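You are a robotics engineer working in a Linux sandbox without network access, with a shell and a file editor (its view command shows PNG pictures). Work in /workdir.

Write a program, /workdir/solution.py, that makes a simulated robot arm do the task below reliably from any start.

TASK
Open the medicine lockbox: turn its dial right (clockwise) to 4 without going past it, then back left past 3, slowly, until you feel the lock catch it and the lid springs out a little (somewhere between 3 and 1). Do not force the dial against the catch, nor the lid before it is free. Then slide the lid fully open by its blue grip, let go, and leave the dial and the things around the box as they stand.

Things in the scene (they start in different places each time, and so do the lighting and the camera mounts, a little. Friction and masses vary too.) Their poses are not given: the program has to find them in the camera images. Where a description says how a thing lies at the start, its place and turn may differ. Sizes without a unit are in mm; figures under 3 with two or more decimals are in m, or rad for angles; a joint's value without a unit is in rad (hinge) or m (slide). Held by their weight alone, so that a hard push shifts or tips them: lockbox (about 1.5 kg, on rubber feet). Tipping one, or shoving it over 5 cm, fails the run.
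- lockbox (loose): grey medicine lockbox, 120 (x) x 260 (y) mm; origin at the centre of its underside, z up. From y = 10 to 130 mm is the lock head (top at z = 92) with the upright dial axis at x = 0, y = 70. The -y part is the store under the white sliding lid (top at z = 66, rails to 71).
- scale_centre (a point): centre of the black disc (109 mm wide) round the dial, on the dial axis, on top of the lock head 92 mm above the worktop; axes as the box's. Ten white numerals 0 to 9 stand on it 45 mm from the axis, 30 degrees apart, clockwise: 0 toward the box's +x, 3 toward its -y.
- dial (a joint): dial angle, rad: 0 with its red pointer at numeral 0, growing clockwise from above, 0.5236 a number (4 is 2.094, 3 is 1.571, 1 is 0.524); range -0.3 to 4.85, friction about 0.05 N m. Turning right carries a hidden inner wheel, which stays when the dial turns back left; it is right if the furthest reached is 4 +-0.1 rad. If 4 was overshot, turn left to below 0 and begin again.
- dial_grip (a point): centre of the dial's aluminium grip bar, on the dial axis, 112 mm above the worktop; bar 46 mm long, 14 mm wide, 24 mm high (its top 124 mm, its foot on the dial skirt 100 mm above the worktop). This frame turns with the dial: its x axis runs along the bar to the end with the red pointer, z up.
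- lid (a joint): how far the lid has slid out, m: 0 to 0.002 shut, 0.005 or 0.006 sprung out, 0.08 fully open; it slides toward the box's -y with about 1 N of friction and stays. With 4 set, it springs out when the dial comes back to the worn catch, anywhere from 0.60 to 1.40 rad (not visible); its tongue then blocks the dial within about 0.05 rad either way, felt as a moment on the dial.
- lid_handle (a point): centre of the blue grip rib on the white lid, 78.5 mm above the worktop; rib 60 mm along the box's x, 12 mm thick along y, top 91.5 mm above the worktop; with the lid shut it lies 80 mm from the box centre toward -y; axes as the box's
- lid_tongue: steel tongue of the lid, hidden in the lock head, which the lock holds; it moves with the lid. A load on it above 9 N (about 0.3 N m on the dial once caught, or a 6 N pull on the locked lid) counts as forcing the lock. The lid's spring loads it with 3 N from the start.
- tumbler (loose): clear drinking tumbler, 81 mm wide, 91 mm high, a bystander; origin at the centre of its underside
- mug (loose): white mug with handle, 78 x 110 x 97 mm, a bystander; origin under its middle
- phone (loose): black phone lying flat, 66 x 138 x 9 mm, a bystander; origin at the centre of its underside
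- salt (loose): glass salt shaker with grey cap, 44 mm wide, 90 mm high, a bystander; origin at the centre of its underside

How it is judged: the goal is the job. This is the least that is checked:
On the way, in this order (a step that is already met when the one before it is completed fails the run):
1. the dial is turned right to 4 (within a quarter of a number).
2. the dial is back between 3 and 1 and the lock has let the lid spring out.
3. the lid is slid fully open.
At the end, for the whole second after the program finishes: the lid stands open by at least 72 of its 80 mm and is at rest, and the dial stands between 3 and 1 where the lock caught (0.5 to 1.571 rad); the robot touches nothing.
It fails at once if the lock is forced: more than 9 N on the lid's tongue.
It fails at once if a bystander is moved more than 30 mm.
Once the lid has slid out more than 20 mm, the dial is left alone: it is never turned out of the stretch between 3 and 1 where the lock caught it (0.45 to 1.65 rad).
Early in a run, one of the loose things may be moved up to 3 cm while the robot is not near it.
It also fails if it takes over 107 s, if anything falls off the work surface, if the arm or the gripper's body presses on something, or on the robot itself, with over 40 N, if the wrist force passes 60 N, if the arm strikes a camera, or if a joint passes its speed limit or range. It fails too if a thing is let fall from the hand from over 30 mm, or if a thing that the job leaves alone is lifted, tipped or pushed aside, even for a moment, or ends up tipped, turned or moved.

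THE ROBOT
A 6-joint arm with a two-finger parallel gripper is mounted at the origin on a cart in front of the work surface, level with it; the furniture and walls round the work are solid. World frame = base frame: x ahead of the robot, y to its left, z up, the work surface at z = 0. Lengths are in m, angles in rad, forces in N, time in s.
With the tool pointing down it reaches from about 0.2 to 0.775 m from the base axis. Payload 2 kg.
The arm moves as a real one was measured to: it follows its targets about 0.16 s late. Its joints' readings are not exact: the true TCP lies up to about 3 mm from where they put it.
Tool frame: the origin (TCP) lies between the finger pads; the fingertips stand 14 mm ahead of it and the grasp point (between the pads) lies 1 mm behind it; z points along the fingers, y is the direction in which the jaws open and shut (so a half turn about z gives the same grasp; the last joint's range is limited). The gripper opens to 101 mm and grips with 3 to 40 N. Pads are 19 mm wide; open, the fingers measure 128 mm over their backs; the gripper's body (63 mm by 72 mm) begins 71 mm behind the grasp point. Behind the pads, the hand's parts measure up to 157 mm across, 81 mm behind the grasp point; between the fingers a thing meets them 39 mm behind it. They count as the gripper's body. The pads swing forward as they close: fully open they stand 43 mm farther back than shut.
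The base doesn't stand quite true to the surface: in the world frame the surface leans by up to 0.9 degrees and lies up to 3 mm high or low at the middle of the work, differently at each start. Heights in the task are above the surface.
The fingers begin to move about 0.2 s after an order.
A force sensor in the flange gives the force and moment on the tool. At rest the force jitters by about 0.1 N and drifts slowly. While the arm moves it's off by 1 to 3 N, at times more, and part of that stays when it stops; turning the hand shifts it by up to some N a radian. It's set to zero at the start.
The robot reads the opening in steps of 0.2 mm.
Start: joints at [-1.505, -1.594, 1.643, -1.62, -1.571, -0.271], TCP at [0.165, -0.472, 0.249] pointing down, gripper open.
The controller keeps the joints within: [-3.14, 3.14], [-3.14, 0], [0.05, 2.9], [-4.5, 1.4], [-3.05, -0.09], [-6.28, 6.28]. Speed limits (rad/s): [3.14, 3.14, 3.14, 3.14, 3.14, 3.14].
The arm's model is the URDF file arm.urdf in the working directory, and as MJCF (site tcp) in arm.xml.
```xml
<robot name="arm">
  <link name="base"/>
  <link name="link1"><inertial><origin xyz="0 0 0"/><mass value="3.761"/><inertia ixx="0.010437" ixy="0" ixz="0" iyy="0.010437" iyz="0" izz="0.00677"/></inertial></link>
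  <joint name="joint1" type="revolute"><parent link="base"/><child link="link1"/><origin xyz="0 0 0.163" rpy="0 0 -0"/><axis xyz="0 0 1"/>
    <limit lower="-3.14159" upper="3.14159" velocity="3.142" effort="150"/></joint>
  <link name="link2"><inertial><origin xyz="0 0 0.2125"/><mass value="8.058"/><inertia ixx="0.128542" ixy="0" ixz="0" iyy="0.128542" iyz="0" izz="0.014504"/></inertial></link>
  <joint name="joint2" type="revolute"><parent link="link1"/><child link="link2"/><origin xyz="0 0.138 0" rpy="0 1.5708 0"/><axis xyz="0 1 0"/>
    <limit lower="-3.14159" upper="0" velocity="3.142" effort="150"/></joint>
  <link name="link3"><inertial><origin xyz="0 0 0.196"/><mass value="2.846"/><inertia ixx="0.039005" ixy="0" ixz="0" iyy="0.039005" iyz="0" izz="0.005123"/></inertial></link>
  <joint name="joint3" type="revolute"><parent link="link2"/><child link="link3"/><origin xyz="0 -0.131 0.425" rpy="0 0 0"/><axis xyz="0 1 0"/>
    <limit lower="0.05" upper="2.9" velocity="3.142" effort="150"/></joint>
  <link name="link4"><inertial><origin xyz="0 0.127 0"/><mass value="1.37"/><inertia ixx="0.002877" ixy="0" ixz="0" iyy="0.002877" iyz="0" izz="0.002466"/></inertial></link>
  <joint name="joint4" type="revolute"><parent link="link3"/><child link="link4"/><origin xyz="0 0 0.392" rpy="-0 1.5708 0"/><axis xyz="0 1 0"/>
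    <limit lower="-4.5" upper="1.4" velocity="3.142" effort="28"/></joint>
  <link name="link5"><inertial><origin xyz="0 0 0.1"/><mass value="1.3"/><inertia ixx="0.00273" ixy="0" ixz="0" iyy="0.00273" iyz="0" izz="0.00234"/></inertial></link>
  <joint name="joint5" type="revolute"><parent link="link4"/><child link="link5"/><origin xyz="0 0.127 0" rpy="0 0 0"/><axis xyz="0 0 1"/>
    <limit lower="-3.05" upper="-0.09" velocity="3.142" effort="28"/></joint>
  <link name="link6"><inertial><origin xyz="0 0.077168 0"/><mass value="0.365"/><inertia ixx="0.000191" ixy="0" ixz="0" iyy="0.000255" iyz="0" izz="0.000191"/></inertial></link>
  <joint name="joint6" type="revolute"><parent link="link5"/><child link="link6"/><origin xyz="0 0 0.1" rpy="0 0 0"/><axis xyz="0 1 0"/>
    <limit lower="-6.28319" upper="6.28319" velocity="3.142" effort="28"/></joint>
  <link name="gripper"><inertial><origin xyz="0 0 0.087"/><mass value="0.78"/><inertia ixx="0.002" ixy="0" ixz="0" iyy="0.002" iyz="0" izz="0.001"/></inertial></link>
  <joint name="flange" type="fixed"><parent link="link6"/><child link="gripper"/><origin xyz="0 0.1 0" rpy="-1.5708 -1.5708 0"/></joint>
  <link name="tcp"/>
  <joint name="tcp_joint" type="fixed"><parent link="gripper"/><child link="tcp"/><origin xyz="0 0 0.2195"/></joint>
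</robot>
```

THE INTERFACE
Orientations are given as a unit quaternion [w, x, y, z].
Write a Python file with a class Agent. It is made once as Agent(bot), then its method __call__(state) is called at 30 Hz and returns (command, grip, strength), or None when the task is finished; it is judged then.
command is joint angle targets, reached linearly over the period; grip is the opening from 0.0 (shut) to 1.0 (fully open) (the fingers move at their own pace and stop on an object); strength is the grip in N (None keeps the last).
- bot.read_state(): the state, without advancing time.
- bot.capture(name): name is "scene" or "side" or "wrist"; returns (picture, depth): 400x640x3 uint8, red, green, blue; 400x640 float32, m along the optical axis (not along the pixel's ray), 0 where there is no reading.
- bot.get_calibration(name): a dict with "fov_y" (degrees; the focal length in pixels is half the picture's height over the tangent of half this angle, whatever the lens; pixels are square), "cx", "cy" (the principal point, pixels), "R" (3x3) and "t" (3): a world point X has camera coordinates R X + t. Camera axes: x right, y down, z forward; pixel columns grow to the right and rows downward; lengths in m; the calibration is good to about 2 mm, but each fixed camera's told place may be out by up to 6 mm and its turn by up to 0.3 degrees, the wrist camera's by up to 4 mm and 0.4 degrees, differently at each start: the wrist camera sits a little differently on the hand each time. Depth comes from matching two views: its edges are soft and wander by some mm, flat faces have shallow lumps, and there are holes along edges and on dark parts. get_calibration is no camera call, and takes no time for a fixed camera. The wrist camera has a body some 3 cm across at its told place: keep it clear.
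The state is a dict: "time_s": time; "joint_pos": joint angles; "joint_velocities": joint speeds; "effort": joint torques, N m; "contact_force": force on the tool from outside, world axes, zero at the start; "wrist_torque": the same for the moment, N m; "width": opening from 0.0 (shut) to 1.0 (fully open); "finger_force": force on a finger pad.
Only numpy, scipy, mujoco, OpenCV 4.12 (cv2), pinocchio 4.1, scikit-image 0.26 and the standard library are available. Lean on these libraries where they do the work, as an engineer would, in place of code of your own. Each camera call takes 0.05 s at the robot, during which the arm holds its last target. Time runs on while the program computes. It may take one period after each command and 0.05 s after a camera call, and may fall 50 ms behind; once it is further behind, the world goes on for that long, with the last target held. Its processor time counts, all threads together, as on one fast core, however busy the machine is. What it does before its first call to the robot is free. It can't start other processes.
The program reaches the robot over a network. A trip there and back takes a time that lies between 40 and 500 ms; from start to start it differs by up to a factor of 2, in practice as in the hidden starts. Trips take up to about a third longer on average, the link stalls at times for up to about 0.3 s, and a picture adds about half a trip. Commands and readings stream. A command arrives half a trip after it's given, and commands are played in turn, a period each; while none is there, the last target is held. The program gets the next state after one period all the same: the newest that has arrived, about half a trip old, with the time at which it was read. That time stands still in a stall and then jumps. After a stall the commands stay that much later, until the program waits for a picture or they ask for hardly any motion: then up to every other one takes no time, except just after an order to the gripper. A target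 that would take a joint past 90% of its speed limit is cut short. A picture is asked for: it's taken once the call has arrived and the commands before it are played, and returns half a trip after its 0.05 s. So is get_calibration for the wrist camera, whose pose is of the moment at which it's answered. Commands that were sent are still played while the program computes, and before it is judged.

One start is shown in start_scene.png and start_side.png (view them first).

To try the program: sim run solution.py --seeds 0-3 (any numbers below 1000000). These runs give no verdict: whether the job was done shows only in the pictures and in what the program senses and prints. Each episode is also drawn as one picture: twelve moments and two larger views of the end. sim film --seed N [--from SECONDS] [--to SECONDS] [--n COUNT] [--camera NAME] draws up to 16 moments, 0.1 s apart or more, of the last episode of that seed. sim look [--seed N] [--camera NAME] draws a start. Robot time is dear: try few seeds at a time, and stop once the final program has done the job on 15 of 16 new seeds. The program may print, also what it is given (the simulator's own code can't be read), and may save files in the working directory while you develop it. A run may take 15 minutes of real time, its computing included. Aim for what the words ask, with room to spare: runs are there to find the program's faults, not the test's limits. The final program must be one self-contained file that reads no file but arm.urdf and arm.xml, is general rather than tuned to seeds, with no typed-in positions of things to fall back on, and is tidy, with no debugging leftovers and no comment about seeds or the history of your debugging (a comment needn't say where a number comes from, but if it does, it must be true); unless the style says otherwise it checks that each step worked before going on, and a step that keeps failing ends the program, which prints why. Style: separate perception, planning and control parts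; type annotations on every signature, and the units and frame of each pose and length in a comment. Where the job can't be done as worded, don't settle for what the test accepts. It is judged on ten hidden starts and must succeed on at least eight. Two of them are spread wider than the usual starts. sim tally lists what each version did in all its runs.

View /workdir/start_scene.png

View /workdir/start_side.png

```bash
cd /workdir; ls -la; cat arm.xml; sim --help; nproc
```

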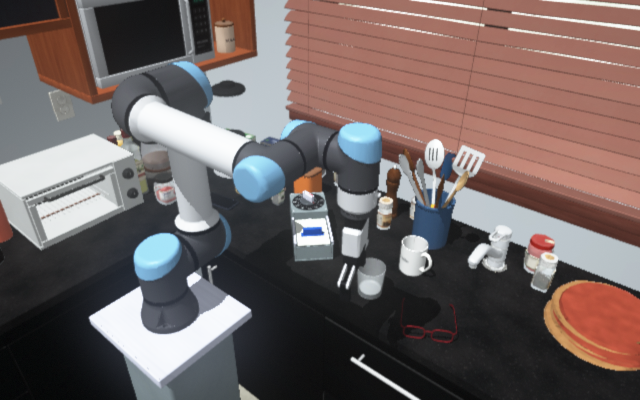

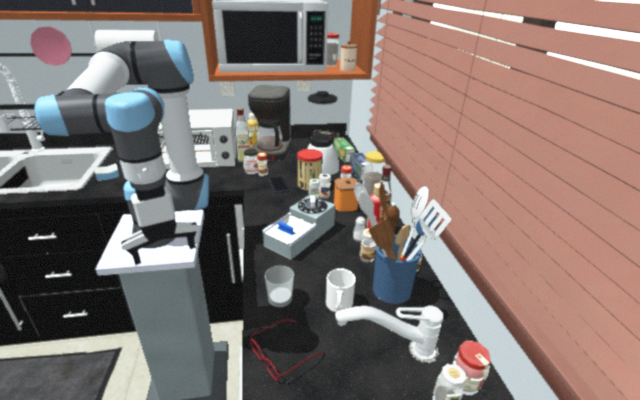

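```text
total 756
drwxr-xr-x  3 agent agent   4096 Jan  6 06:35 .
drwxr-xr-x 23 root  root    4096 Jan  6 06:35 ..
-rw-r--r--  1 agent agent   2854 Jan  1  1970 arm.urdf
-rw-r--r--  1 agent agent   1909 Jan  1  1970 arm.xml
drwxr-xr-x  2 agent agent   4096 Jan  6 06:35 pics
-rw-r--r--  1 agent agent 331177 Jan  1  1970 start_scene.png
-rw-r--r--  1 agent agent 418174 Jan  1  1970 start_side.png
<mujoco model="arm">
  <compiler angle="radian" eulerseq="XYZ"/>
  <worldbody>
    <body name="link1" pos="0 0 0.163" euler="0 0 -0">
      <joint name="joint1" axis="0 0 1" range="-3.14159 3.14159" armature="2.91"/>
      <inertial pos="0 0 0" mass="3.761" fullinertia="0.010437 0.010437 0.00677 0 0 0"/>
      <body name="link2" pos="0 0.138 0" euler="0 1.5708 0">
        <joint name="joint2" axis="0 1 0" range="-3.14159 0" armature="2.91"/>
        <inertial pos="0 0 0.2125" mass="8.058" fullinertia="0.128542 0.128542 0.014504 0 0 0"/>
        <body name="link3" pos="0 -0.131 0.425" euler="0 0 0">
          <joint name="joint3" axis="0 1 0" range="0.05 2.9" armature="2.58"/>
          <inertial pos="0 0 0.196" mass="2.846" fullinertia="0.039005 0.039005 0.005123 0 0 0"/>
          <body name="link4" pos="0 0 0.392" euler="-0 1.5708 0">
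            <joint name="joint4" axis="0 1 0" range="-4.5 1.4" armature="0.302"/>
            <inertial pos="0 0.127 0" mass="1.37" fullinertia="0.002877 0.002877 0.002466 0 0 0"/>
            <body name="link5" pos="0 0.127 0" euler="0 0 0">
              <joint name="joint5" axis="0 0 1" range="-3.05 -0.09" armature="0.297"/>
              <inertial pos="0 0 0.1" mass="1.3" fullinertia="0.00273 0.00273 0.00234 0 0 0"/>
              <body name="link6" pos="0 0 0.1" euler="0 0 0">
                <joint name="joint6" axis="0 1 0" range="-6.28319 6.28319" armature="0.292"/>
                <inertial pos="0 0.077168 0" mass="0.365" fullinertia="0.000191 0.000255 0.000191 0 0 0"/>
                <body name="gripper" pos="0 0.1 0" euler="-1.5708 -1.5708 0">
                  <inertial pos="0 0 0.087" mass="0.78" diaginertia="0.002 0.002 0.001"/>
                  <site name="tcp" pos="0 0 0.2195"/>
                </body>
              </body>
            </body>
          </body>
        </body>
      </body>
    </body>
  </worldbody>
</mujoco>usage: sim [-h] {run,look,film,tally} ...

positional arguments:
  {run,look,film,tally}

options:
  -h, --help            show this help message and exit
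4
```

```bash
cd /workdir; for c in run look film tally; do sim $c --help; done; ls pics; for s in 0 1 2 3 4 5; do sim look --seed $s; done; python -V
```

```text
usage: sim run [-h] [--seeds SEEDS] [--film] program

positional arguments:
  program

options:
  -h, --help     show this help message and exit
  --seeds SEEDS
  --film
usage: sim look [-h] [--seed SEED] [--camera CAMERA]

options:
  -h, --help       show this help message and exit
  --seed SEED
  --camera CAMERA
usage: sim film [-h] [--seed SEED] [--from START] [--to STOP] [--n N]
                [--camera CAMERA]

options:
  -h, --help       show this help message and exit
  --seed SEED
  --from START
  --to STOP
  --n N
  --camera CAMERA
usage: sim tally [-h] [program]

positional arguments:
  program

options:
  -h, --help  show this help message and exit
picture: /workdir/pics/look_1.png
picture: /workdir/pics/look_2.png
picture: /workdir/pics/look_3.png
picture: /workdir/pics/look_4.png
picture: /workdir/pics/look_5.png
picture: /workdir/pics/look_6.png
Python 3.13.15
```

```bash
cd /workdir; for s in 0 1 2 3 4 5; do sim look --seed $s --camera side; done;  sim look --seed 0 --camera wrist; python -c "
import cv2,numpy as np
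I=[cv2.imread(f'pics/look_{i}.png') for i in range(1,14)]
print([i.shape for i in I])
cv2.imwrite('a.png',np.vstack([np.hstack(I[0:3]),np.hstack(I[3:6])]))
cv2.imwrite('b.png',np.vstack([np.hstack(I[6:9]),np.hstack(I[9:12])]))
"
```

View /workdir/a.png

View /workdir/b.png

View /workdir/pics/look_13.png

```text
picture: /workdir/pics/look_7.png
picture: /workdir/pics/look_8.png
picture: /workdir/pics/look_9.png
picture: /workdir/pics/look_10.png
picture: /workdir/pics/look_11.png
picture: /workdir/pics/look_12.png
picture: /workdir/pics/look_13.png
[(400, 640, 3), (400, 640, 3), (400, 640, 3), (400, 640, 3), (400, 640, 3), (400, 640, 3), (400, 640, 3), (400, 640, 3), (400, 640, 3), (400, 640, 3), (400, 640, 3), (400, 640, 3), (400, 640, 3)]
```

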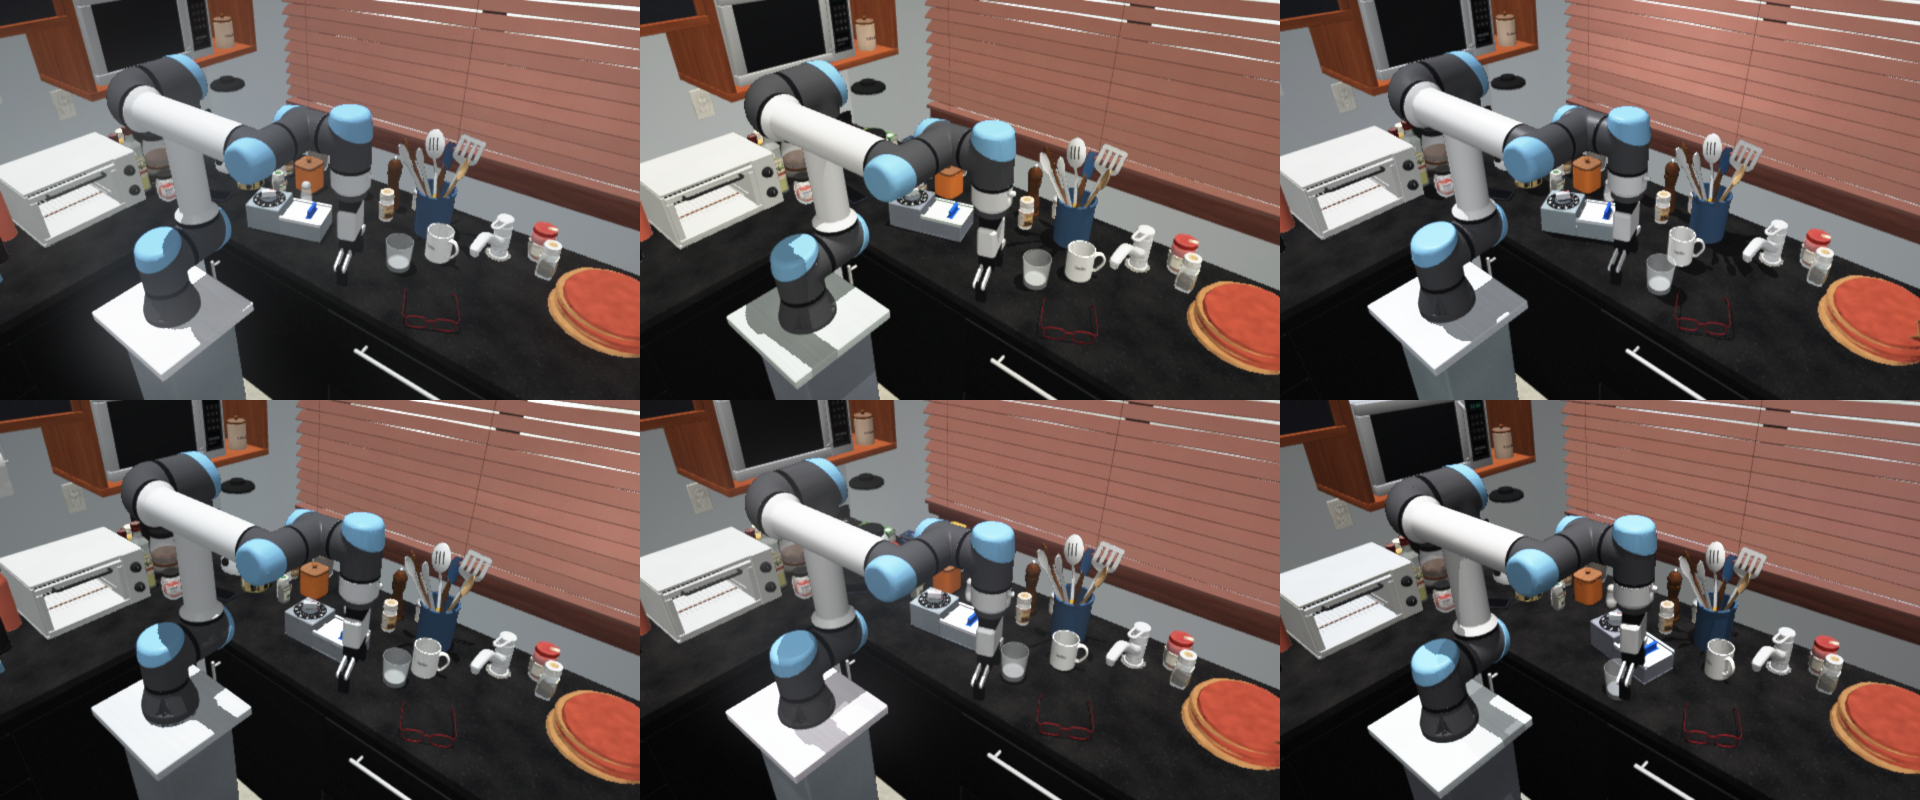

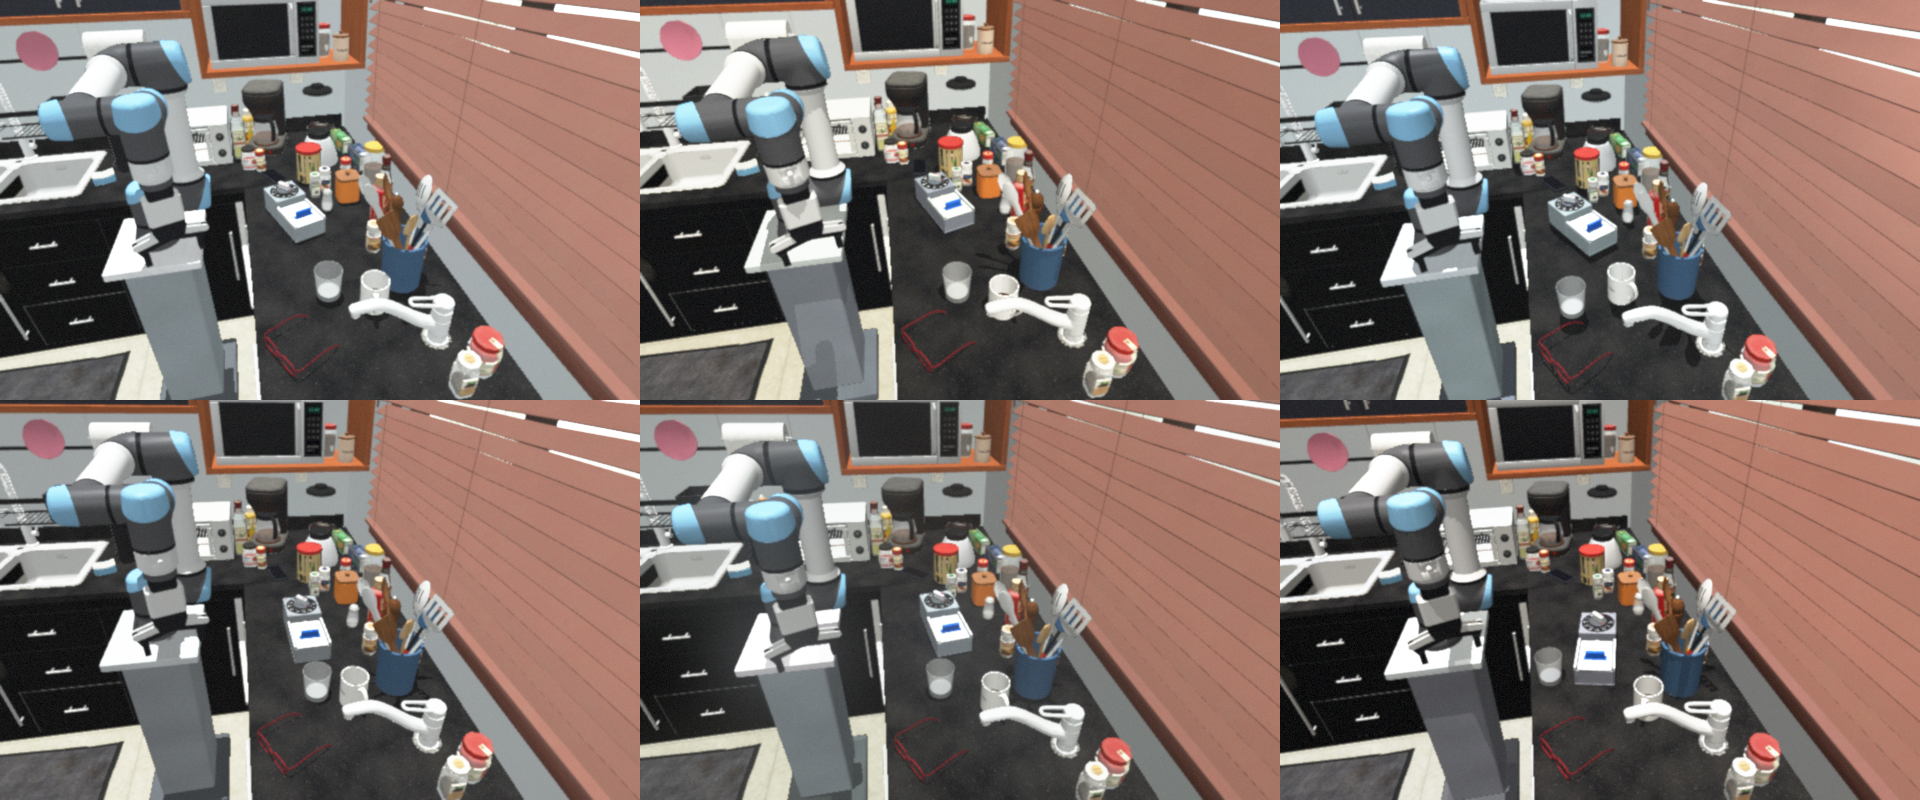

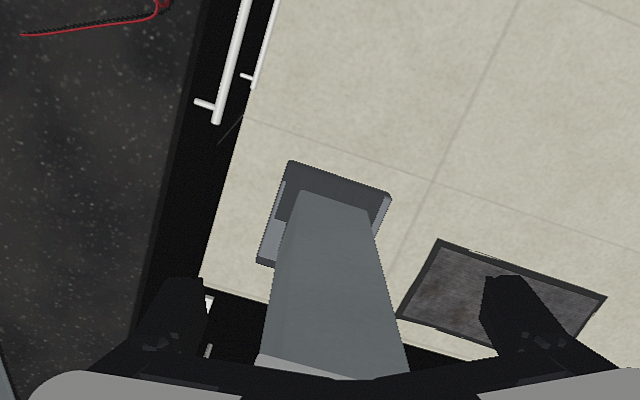

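```bash
cd /workdir; mkdir -p data; cat > probe.py <<'E'
import pickle,time,numpy as np,os,glob
class Agent:
    def __init__(s,bot):
        s.bot=bot
    def __call__(s,st):
        d={'st':st}
        for c in ('scene','side','wrist'):
            d[c]=(*s.bot.capture(c),s.bot.get_calibration(c))
            print(c,s.bot.read_state()['time_s'],d[c][2])
        print(st)
        pickle.dump(d,open(f'data/start_{len(glob.glob("data/start_*"))}.pkl','wb'))
        return None
E
sim run probe.py --seeds 0-2; ls data
```

```text
seed 0: ran (1.99 s)
  peaks (forces smoothed over 0.04 s; joint_speed as a share of its limit): {'wrist_N': 0.02, 'joint_speed': 0.0}
  printed:
    scene 0.15 {'fov_y': 45.419653137584895, 'cx': 315.3863128412138, 'cy': 197.0033810928004, 'R': array([[ 0.63501295, -0.7717033 , -0.03510808],
           [-0.4246641 , -0.31075825, -0.85034682],
           [ 0.64530532,  0.55489038, -0.5250502 ]]), 't': array([-0.38910371,  0.30652406,  1.30857546])}
    side 0.35 {'fov_y': 55.25913897981776, 'cx': 319.3510790818384, 'cy': 201.38851845152112, 'R': array([[ 0.9789174 , -0.20302576, -0.02238875],
           [-0.12481046, -0.50779369, -0.85238954],
           [ 0.16168817,  0.8372133 , -0.52242782]]), 't': array([-0.56564855,  0.13449833,  1.35197202])}
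    wrist 0.6417 {'fov_y': 50.53927943247375, 'cx': 319.9544484328074, 'cy': 205.58917030599798, 'R': array([[-9.44282142e-01, -3.29136763e-01, -4.77307593e-04],
           [-3.02273052e-01,  8.66635413e-01,  3.96955995e-01],
           [-1.30239160e-01,  3.74982735e-01, -9.17837518e-01]]), 't': array([0.00852582, 0.37970346, 0.61030633])}
    {'time_s': 0.0, 'joint_pos': array([-1.505316, -1.593912,  1.643436, -1.6203  , -1.5708  , -0.271344]), 'joint_velocities': array([ 0.00079606, -0.00015625, -0.0010815 , -0.00067465, -0.00093104,
           -0.00023049]), 'effort': array([-1.29280200e-01, -2.12240093e+01, -2.25431522e+01, -2.42282591e+00,
            6.96371254e-03,  1.64248437e-03]), 'contact_force': array([0., 0., 0.]), 'wrist_torque': array([-5.20219994e-05, -7.31966152e-04,  4.42773938e-04]), 'finger_force': 0.0, 'width': 1.000327380952381}
seed 1: ran (2.36 s)
  peaks (forces smoothed over 0.04 s; joint_speed as a share of its limit): {'wrist_N': 0.03, 'joint_speed': 0.0}
  printed:
    scene 0.2167 {'fov_y': 45.419653137584895, 'cx': 315.3863128412138, 'cy': 197.0033810928004, 'R': array([[ 0.64402065, -0.76492807, -0.0110654 ],
           [-0.41500528, -0.33718381, -0.84503118],
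           [ 0.642657  ,  0.54880973, -0.53460252]]), 't': array([-0.39801196,  0.31943604,  1.28897224])}
    side 0.5167 {'fov_y': 55.25913897981776, 'cx': 319.3510790818384, 'cy': 201.38851845152112, 'R': array([[ 0.98229524, -0.18607631, -0.02171793],
           [-0.12169534, -0.54565712, -0.82912518],
           [ 0.14243001,  0.81708868, -0.55864101]]), 't': array([-0.5716802 ,  0.10786375,  1.36881415])}
    wrist 0.975 {'fov_y': 50.53927943247375, 'cx': 319.9544484328074, 'cy': 205.58917030599798, 'R': array([[-9.44282150e-01, -3.29136740e-01, -4.77251728e-04],
           [-3.02273021e-01,  8.66635461e-01,  3.96955915e-01],
           [-1.30239172e-01,  3.74982645e-01, -9.17837553e-01]]), 't': array([0.00852181, 0.37970289, 0.61030717])}
    {'time_s': 0.0, 'joint_pos': array([-1.505292, -1.593888,  1.6434  , -1.620312, -1.570788, -0.271296]), 'joint_velocities': array([-2.17019730e-04,  1.98494685e-04, -1.26259172e-03,  3.56259454e-06,
            8.45822860e-04,  1.17610423e-03]), 'effort': array([ 2.80607935e-01, -2.15806012e+01, -2.25166102e+01, -2.40748373e+00,
            3.33505637e-02,  4.00642213e-03]), 'contact_force': array([0., 0., 0.]), 'wrist_torque': array([0.0084839 , 0.00565561, 0.00319683]), 'finger_force': 0.0, 'width': 1.000327380952381}
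seed 2: ran (2.02 s)
  peaks (forces smoothed over 0.04 s; joint_speed as a share of its limit): {'wrist_N': 0.02, 'joint_speed': 0.0}
  printed:
    scene 0.1583 {'fov_y': 45.419653137584895, 'cx': 315.3863128412138, 'cy': 197.0033810928004, 'R': array([[ 0.64706075, -0.76242872, -0.00385117],
           [-0.40148407, -0.33643016, -0.85183642],
           [ 0.64816891,  0.55273609, -0.52379374]]), 't': array([-0.40097379,  0.29144664,  1.31298326])}
    side 0.3583 {'fov_y': 55.25913897981776, 'cx': 319.3510790818384, 'cy': 201.38851845152112, 'R': array([[ 0.98123357, -0.1923076 , -0.01408763],
           [-0.1108797 , -0.50296209, -0.85716675],
           [ 0.15775414,  0.84264282, -0.5148463 ]]), 't': array([-0.5806226 ,  0.1507636 ,  1.35820303])}
    wrist 0.675 {'fov_y': 50.53927943247375, 'cx': 319.9544484328074, 'cy': 205.58917030599798, 'R': array([[-9.44282116e-01, -3.29136837e-01, -4.77300766e-04],
           [-3.02273128e-01,  8.66635422e-01,  3.96955919e-01],
           [-1.30239170e-01,  3.74982650e-01, -9.17837551e-01]]), 't': array([0.0085186 , 0.37970359, 0.6103078 ])}
    {'time_s': 0.0, 'joint_pos': array([-1.505268, -1.593888,  1.643412, -1.6203  , -1.570812, -0.271272]), 'joint_velocities': array([ 8.35148858e-05, -4.07173428e-04,  1.09103372e-03,  1.94478929e-04,
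            1.28613563e-03, -1.06786411e-03]), 'effort': array([-2.25469321e-01, -2.11558622e+01, -2.25486873e+01, -2.42620650e+00,
            1.94147990e-03, -3.16552248e-03]), 'contact_force': array([0., 0., 0.]), 'wrist_torque': array([-0.00013024,  0.00123253,  0.00092944]), 'finger_force': 0.0, 'width': 1.000327380952381}
3 run
start_0.pkl
start_1.pkl
start_2.pkl
```

```bash
cd /workdir; cat > an.py <<'E'
import pickle,numpy as np,cv2,mujoco
np.set_printoptions(precision=4,suppress=True,linewidth=150)
m=mujoco.MjModel.from_xml_path('arm.xml');D=mujoco.MjData(m)
def fk(q):
    D.qpos[:]=q;mujoco.mj_kinematics(m,D);return D.site_xpos[0].copy(),D.site_xmat[0].reshape(3,3).copy()
def cloud(dep,c):
    f=200/np.tan(np.radians(c['fov_y'])/2);v,u=np.mgrid[:400,:640]
    P=np.stack([(u-c['cx'])/f*dep,(v-c['cy'])/f*dep,dep],-1)
    return (P-c['t'])@c['R']
if __name__=='__main__':
  rows=[]
  for k in range(3):
    d=pickle.load(open(f'data/start_{k}.pkl','rb'))
    p,R=fk(d['st']['joint_pos']);c=d['wrist'][2]
    print(p,R,'cam in tool',R.T@(-c['R'].T@c['t']-p),R.T@c['R'].T,sep='\n')
    ims=[]
    for n in('scene','side'):
        im,dep,c=d[n];print(n,-c['R'].T@c['t'])
        P=cloud(dep,c)[dep>0];C=im[dep>0]
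        o=np.argsort(P[:,2]);P=P[o];C=C[o];ok=(P[:,2]<.45)&(P[:,2]>-.05);P=P[ok];C=C[ok]
        T=np.zeros((480,560,3),np.uint8);H=T.copy()
        col=cv2.applyColorMap(np.clip(P[:,2]/.3*255,0,255).astype(np.uint8)[:,None],cv2.COLORMAP_JET)[:,0]
        for a,b,cc in zip(P,C,col):
            pt=(int((.7-a[1])*400),int((1.1-a[0])*400))
            cv2.circle(T,pt,1,b[::-1].tolist(),-1);cv2.circle(H,pt,1,cc.tolist(),-1)
        ims+=[T,H]
    rows.append(np.hstack(ims))
  cv2.imwrite('a.png',np.vstack(rows))
E
python an.py
```

View /workdir/a.png

```text
[ 0.1652 -0.4719  0.249 ]
[[ 0.3305 -0.9438 -0.    ]
 [-0.9438 -0.3305  0.    ]
 [-0.     -0.     -1.    ]]
cam in tool
[ 0.0908 -0.0075 -0.1605]
[[-0.0014 -0.9178 -0.3969]
 [ 1.     -0.0011 -0.001 ]
 [ 0.0005 -0.3969  0.9178]]
scene [-0.4672 -0.9311  0.9341]
side [ 0.3519 -1.1784  0.8083]
[ 0.1652 -0.4719  0.249 ]
[[ 0.3305 -0.9438  0.    ]
 [-0.9438 -0.3305  0.    ]
 [-0.     -0.     -1.    ]]
cam in tool
[ 0.0908 -0.0075 -0.1605]
[[-0.0014 -0.9178 -0.397 ]
 [ 1.     -0.0011 -0.001 ]
 [ 0.0005 -0.397   0.9178]]
scene [-0.4395 -0.9041  0.9546]
side [ 0.3797 -1.166   0.8417]
[ 0.1652 -0.4719  0.249 ]
[[ 0.3305 -0.9438 -0.    ]
 [-0.9438 -0.3305  0.    ]
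 [-0.      0.     -1.    ]]
cam in tool
[ 0.0908 -0.0075 -0.1605]
[[-0.0014 -0.9178 -0.3969]
 [ 1.     -0.0011 -0.001 ]
 [ 0.0005 -0.3969  0.9178]]
scene [-0.4746 -0.9334  0.9345]
side [ 0.3722 -1.1803  0.8203]
```

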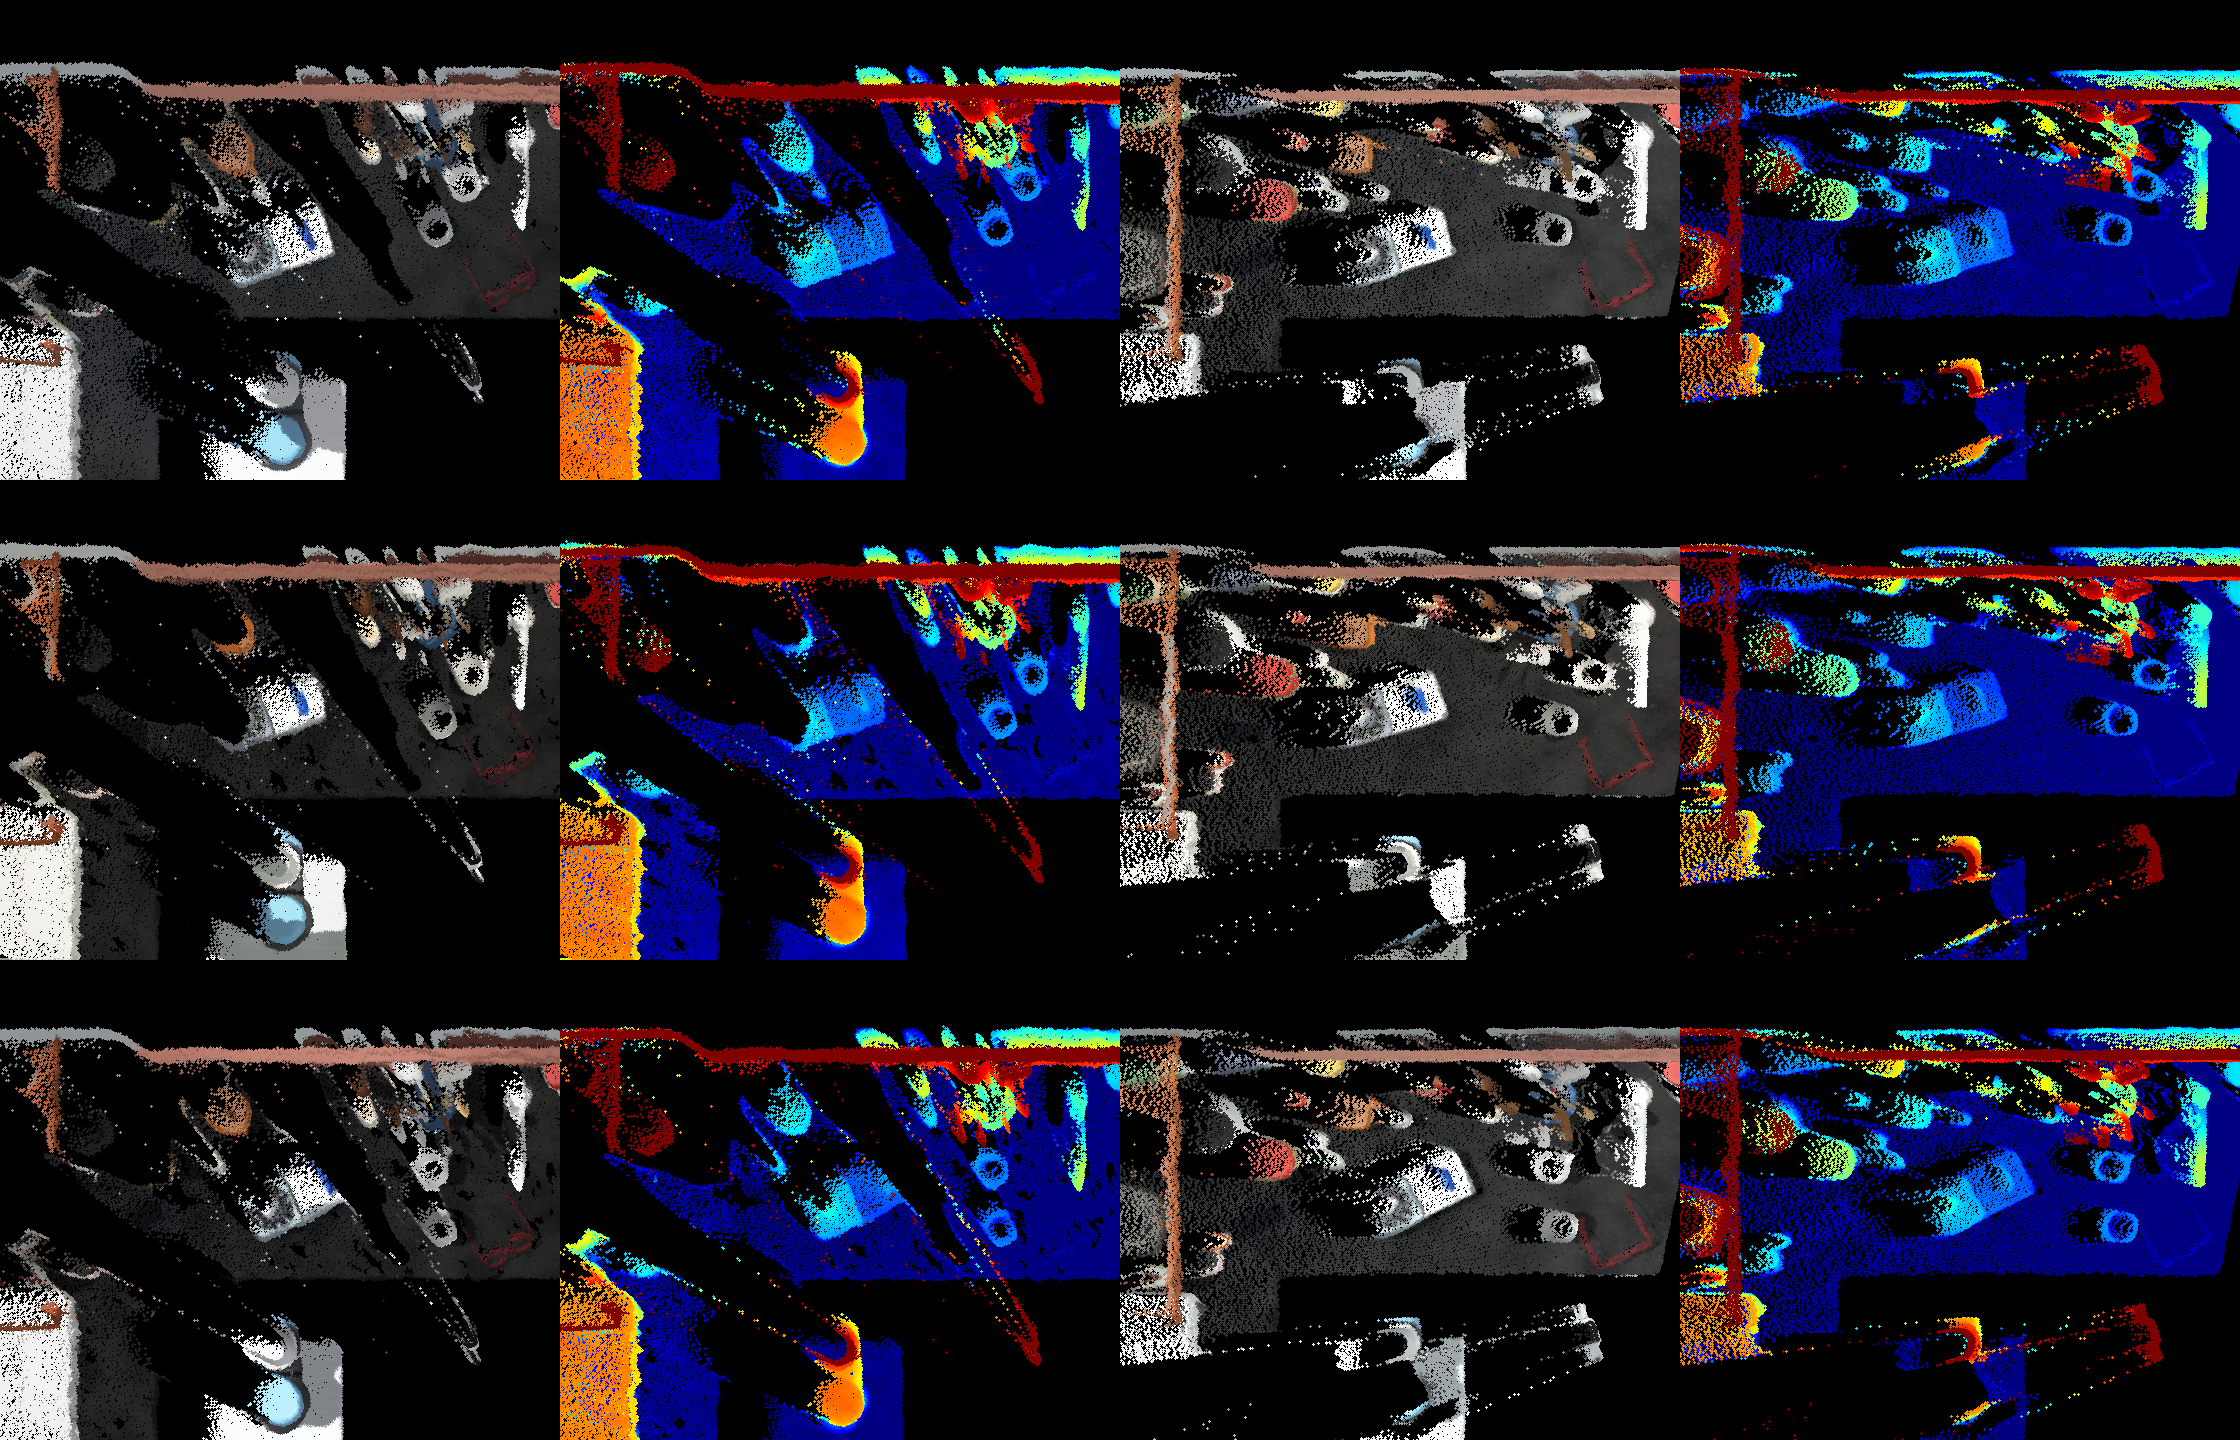

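```bash
cd /workdir; cat > base.py <<'E'
from __future__ import annotations
from dataclasses import dataclass
from typing import Any, Callable, Generator, Optional
import cv2, mujoco, numpy as np
from scipy.spatial.transform import Rotation
Array=np.ndarray
PERIOD=1/30
def rot_z(a): return Rotation.from_euler('z',a).as_matrix()
class View:
    def __init__(s,rgb,depth,c):
        s.rgb,s.depth=rgb,depth;s.R=np.array(c['R']);s.t=np.array(c['t']);s.f=200/np.tan(np.radians(c['fov_y'])/2);s.c=np.array([c['cx'],c['cy']]);s.eye=-s.R.T@s.t
    def project(s,P):
        C=P@s.R.T+s.t;return C[...,:2]/C[...,2:]*s.f+s.c,C[...,2]
    def rays(s,px):
        return np.concatenate([(px-s.c)/s.f,np.ones(px.shape[:-1]+(1,))],-1)@s.R
    def on_level(s,px,z):
        r=s.rays(px);return s.eye+r*((z-s.eye[2])/r[...,2:])
def blue(rgb):
    h=cv2.cvtColor(rgb,cv2.COLOR_RGB2HSV)
    return (h[...,0]>100)&(h[...,0]<128)&(h[...,1]>120)&(h[...,2]>60)
def grid(xs,ys,z): return np.array([(x,y,z) for x in xs for y in ys])
def coarse(views):
    lid=grid(np.linspace(-.04,.04,5),[-.115,-.105,-.03,-.015,0],.066)
    a=np.arange(12)*np.pi/6
    disc=np.c_[.042*np.cos(a),.07+.042*np.sin(a),np.full(12,.092)]
    pts=np.vstack([lid,disc]);yaws=np.radians(np.arange(0,360,3));Rs=Rotation.from_euler('z',yaws).as_matrix()
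    best=(0,None,None)
    for v in views:
        n,lab,st,cen=cv2.connectedComponentsWithStats(blue(v.rgb).astype(np.uint8))
        for k in range(1,n):
            if not 12<=st[k,4]<=600: continue
            d=v.depth[(lab==k)&(v.depth>0)]
            if not len(d): continue
            p=v.eye+v.rays(cen[k])*np.median(d)
            if abs(p[2]-.078)>.035: continue
            rib=v.on_level(cen[k],.082)*[1,1,0]
            W=np.einsum('aij,nj->ani',Rs,pts+[0,.08,0])+rib
            sc=[]
            for w in views:
                px,z=w.project(W);u=np.clip(np.rint(px).astype(int),0,[639,399])
                g=w.rgb[u[...,1],u[...,0]].min(-1);ok=np.abs(w.depth[u[...,1],u[...,0]]-z)<.03
                sc.append((ok&(g>140))[:,:len(lid)].mean(1)*.5+(ok*(1-g/255))[:,len(lid):].mean(1)*.5)
            sc=np.max(sc,0)+.3*np.min(sc,0);i=sc.argmax()
            print(p.round(3),st[k,4],sc[i].round(2),np.degrees(yaws[i]))
            if sc[i]>best[0]: best=(sc[i],rib+Rs[i]@[0,.15,.092],yaws[i])
    return best
class Arm:
    def __init__(s):
        s.m=mujoco.MjModel.from_xml_path('arm.xml');s.d=mujoco.MjData(s.m)
    def fk(s,q):
        s.d.qpos[:]=q;mujoco.mj_kinematics(s.m,s.d);return s.d.site_xpos[0].copy(),s.d.site_xmat[0].reshape(3,3).copy()
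    def ik(s,p,R,q):
        q=np.array(q,float);J=np.zeros((6,6))
        for _ in range(60):
            p0,R0=s.fk(q);e=np.r_[p-p0,Rotation.from_matrix(R@R0.T).as_rotvec()]
            if np.abs(e).max()<1e-6: break
            mujoco.mj_comPos(s.m,s.d);mujoco.mj_jacSite(s.m,s.d,J[:3],J[3:],0)
            dq=np.linalg.solve(J.T@J+1e-6*np.eye(6),J.T@e);q+=dq*min(1,.3/np.abs(dq).max())
        return q
def down(h): return rot_z(h)@np.diag([1.,-1,-1])
E
python - <<'E'
import pickle
from base import *
for k in range(3):
    d=pickle.load(open(f'data/start_{k}.pkl','rb'))
    print(coarse([View(*d['side']),View(*d['scene'])]))
A=Arm()
for h in(0,-1,-2.1,-3.1):print(A.ik(np.array([.5,.07,.2]),down(h),[0,-1.5,1.6,-1.6,-1.57,0]))
E
```

```text
[ 0.506 -0.073  0.081] 92 1.01 14.999999999999998
[ 0.509 -0.072  0.081] 92 1.01 14.999999999999998
(np.float64(1.0120718954248367), array([0.46652906, 0.06983683, 0.092     ]), np.float64(0.2617993877991494))
[ 0.549 -0.053  0.073] 99 0.93 18.0
[ 0.538 -0.059  0.086] 97 0.96 18.0
(np.float64(0.9601633986928104), array([0.49623349, 0.08778021, 0.092     ]), np.float64(0.3141592653589793))
[ 0.55  -0.122  0.082] 98 0.9 24.000000000000004
[ 0.712 -0.415  0.051] 21 0.08 69.0
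[ 0.738 -0.431  0.051] 40 0.13 279.0
[ 0.536 -0.122  0.084] 85 0.89 24.000000000000004
(np.float64(0.8991176470588236), array([0.48933234, 0.01508315, 0.092     ]), np.float64(0.4188790204786391))
[-0.1295356  -1.56891728  1.74455821 -1.74644413 -1.57079269 -0.12953193]
[-0.12953534 -1.56891783  1.74455961 -1.74644826 -1.57079396  0.87046833]
[-0.12953447 -1.56891776  1.74455969 -1.74644903 -1.57079788  1.97046911]
[-0.12953412 -1.56891751  1.74455841 -1.74644521 -1.57079994  2.97046956]
```

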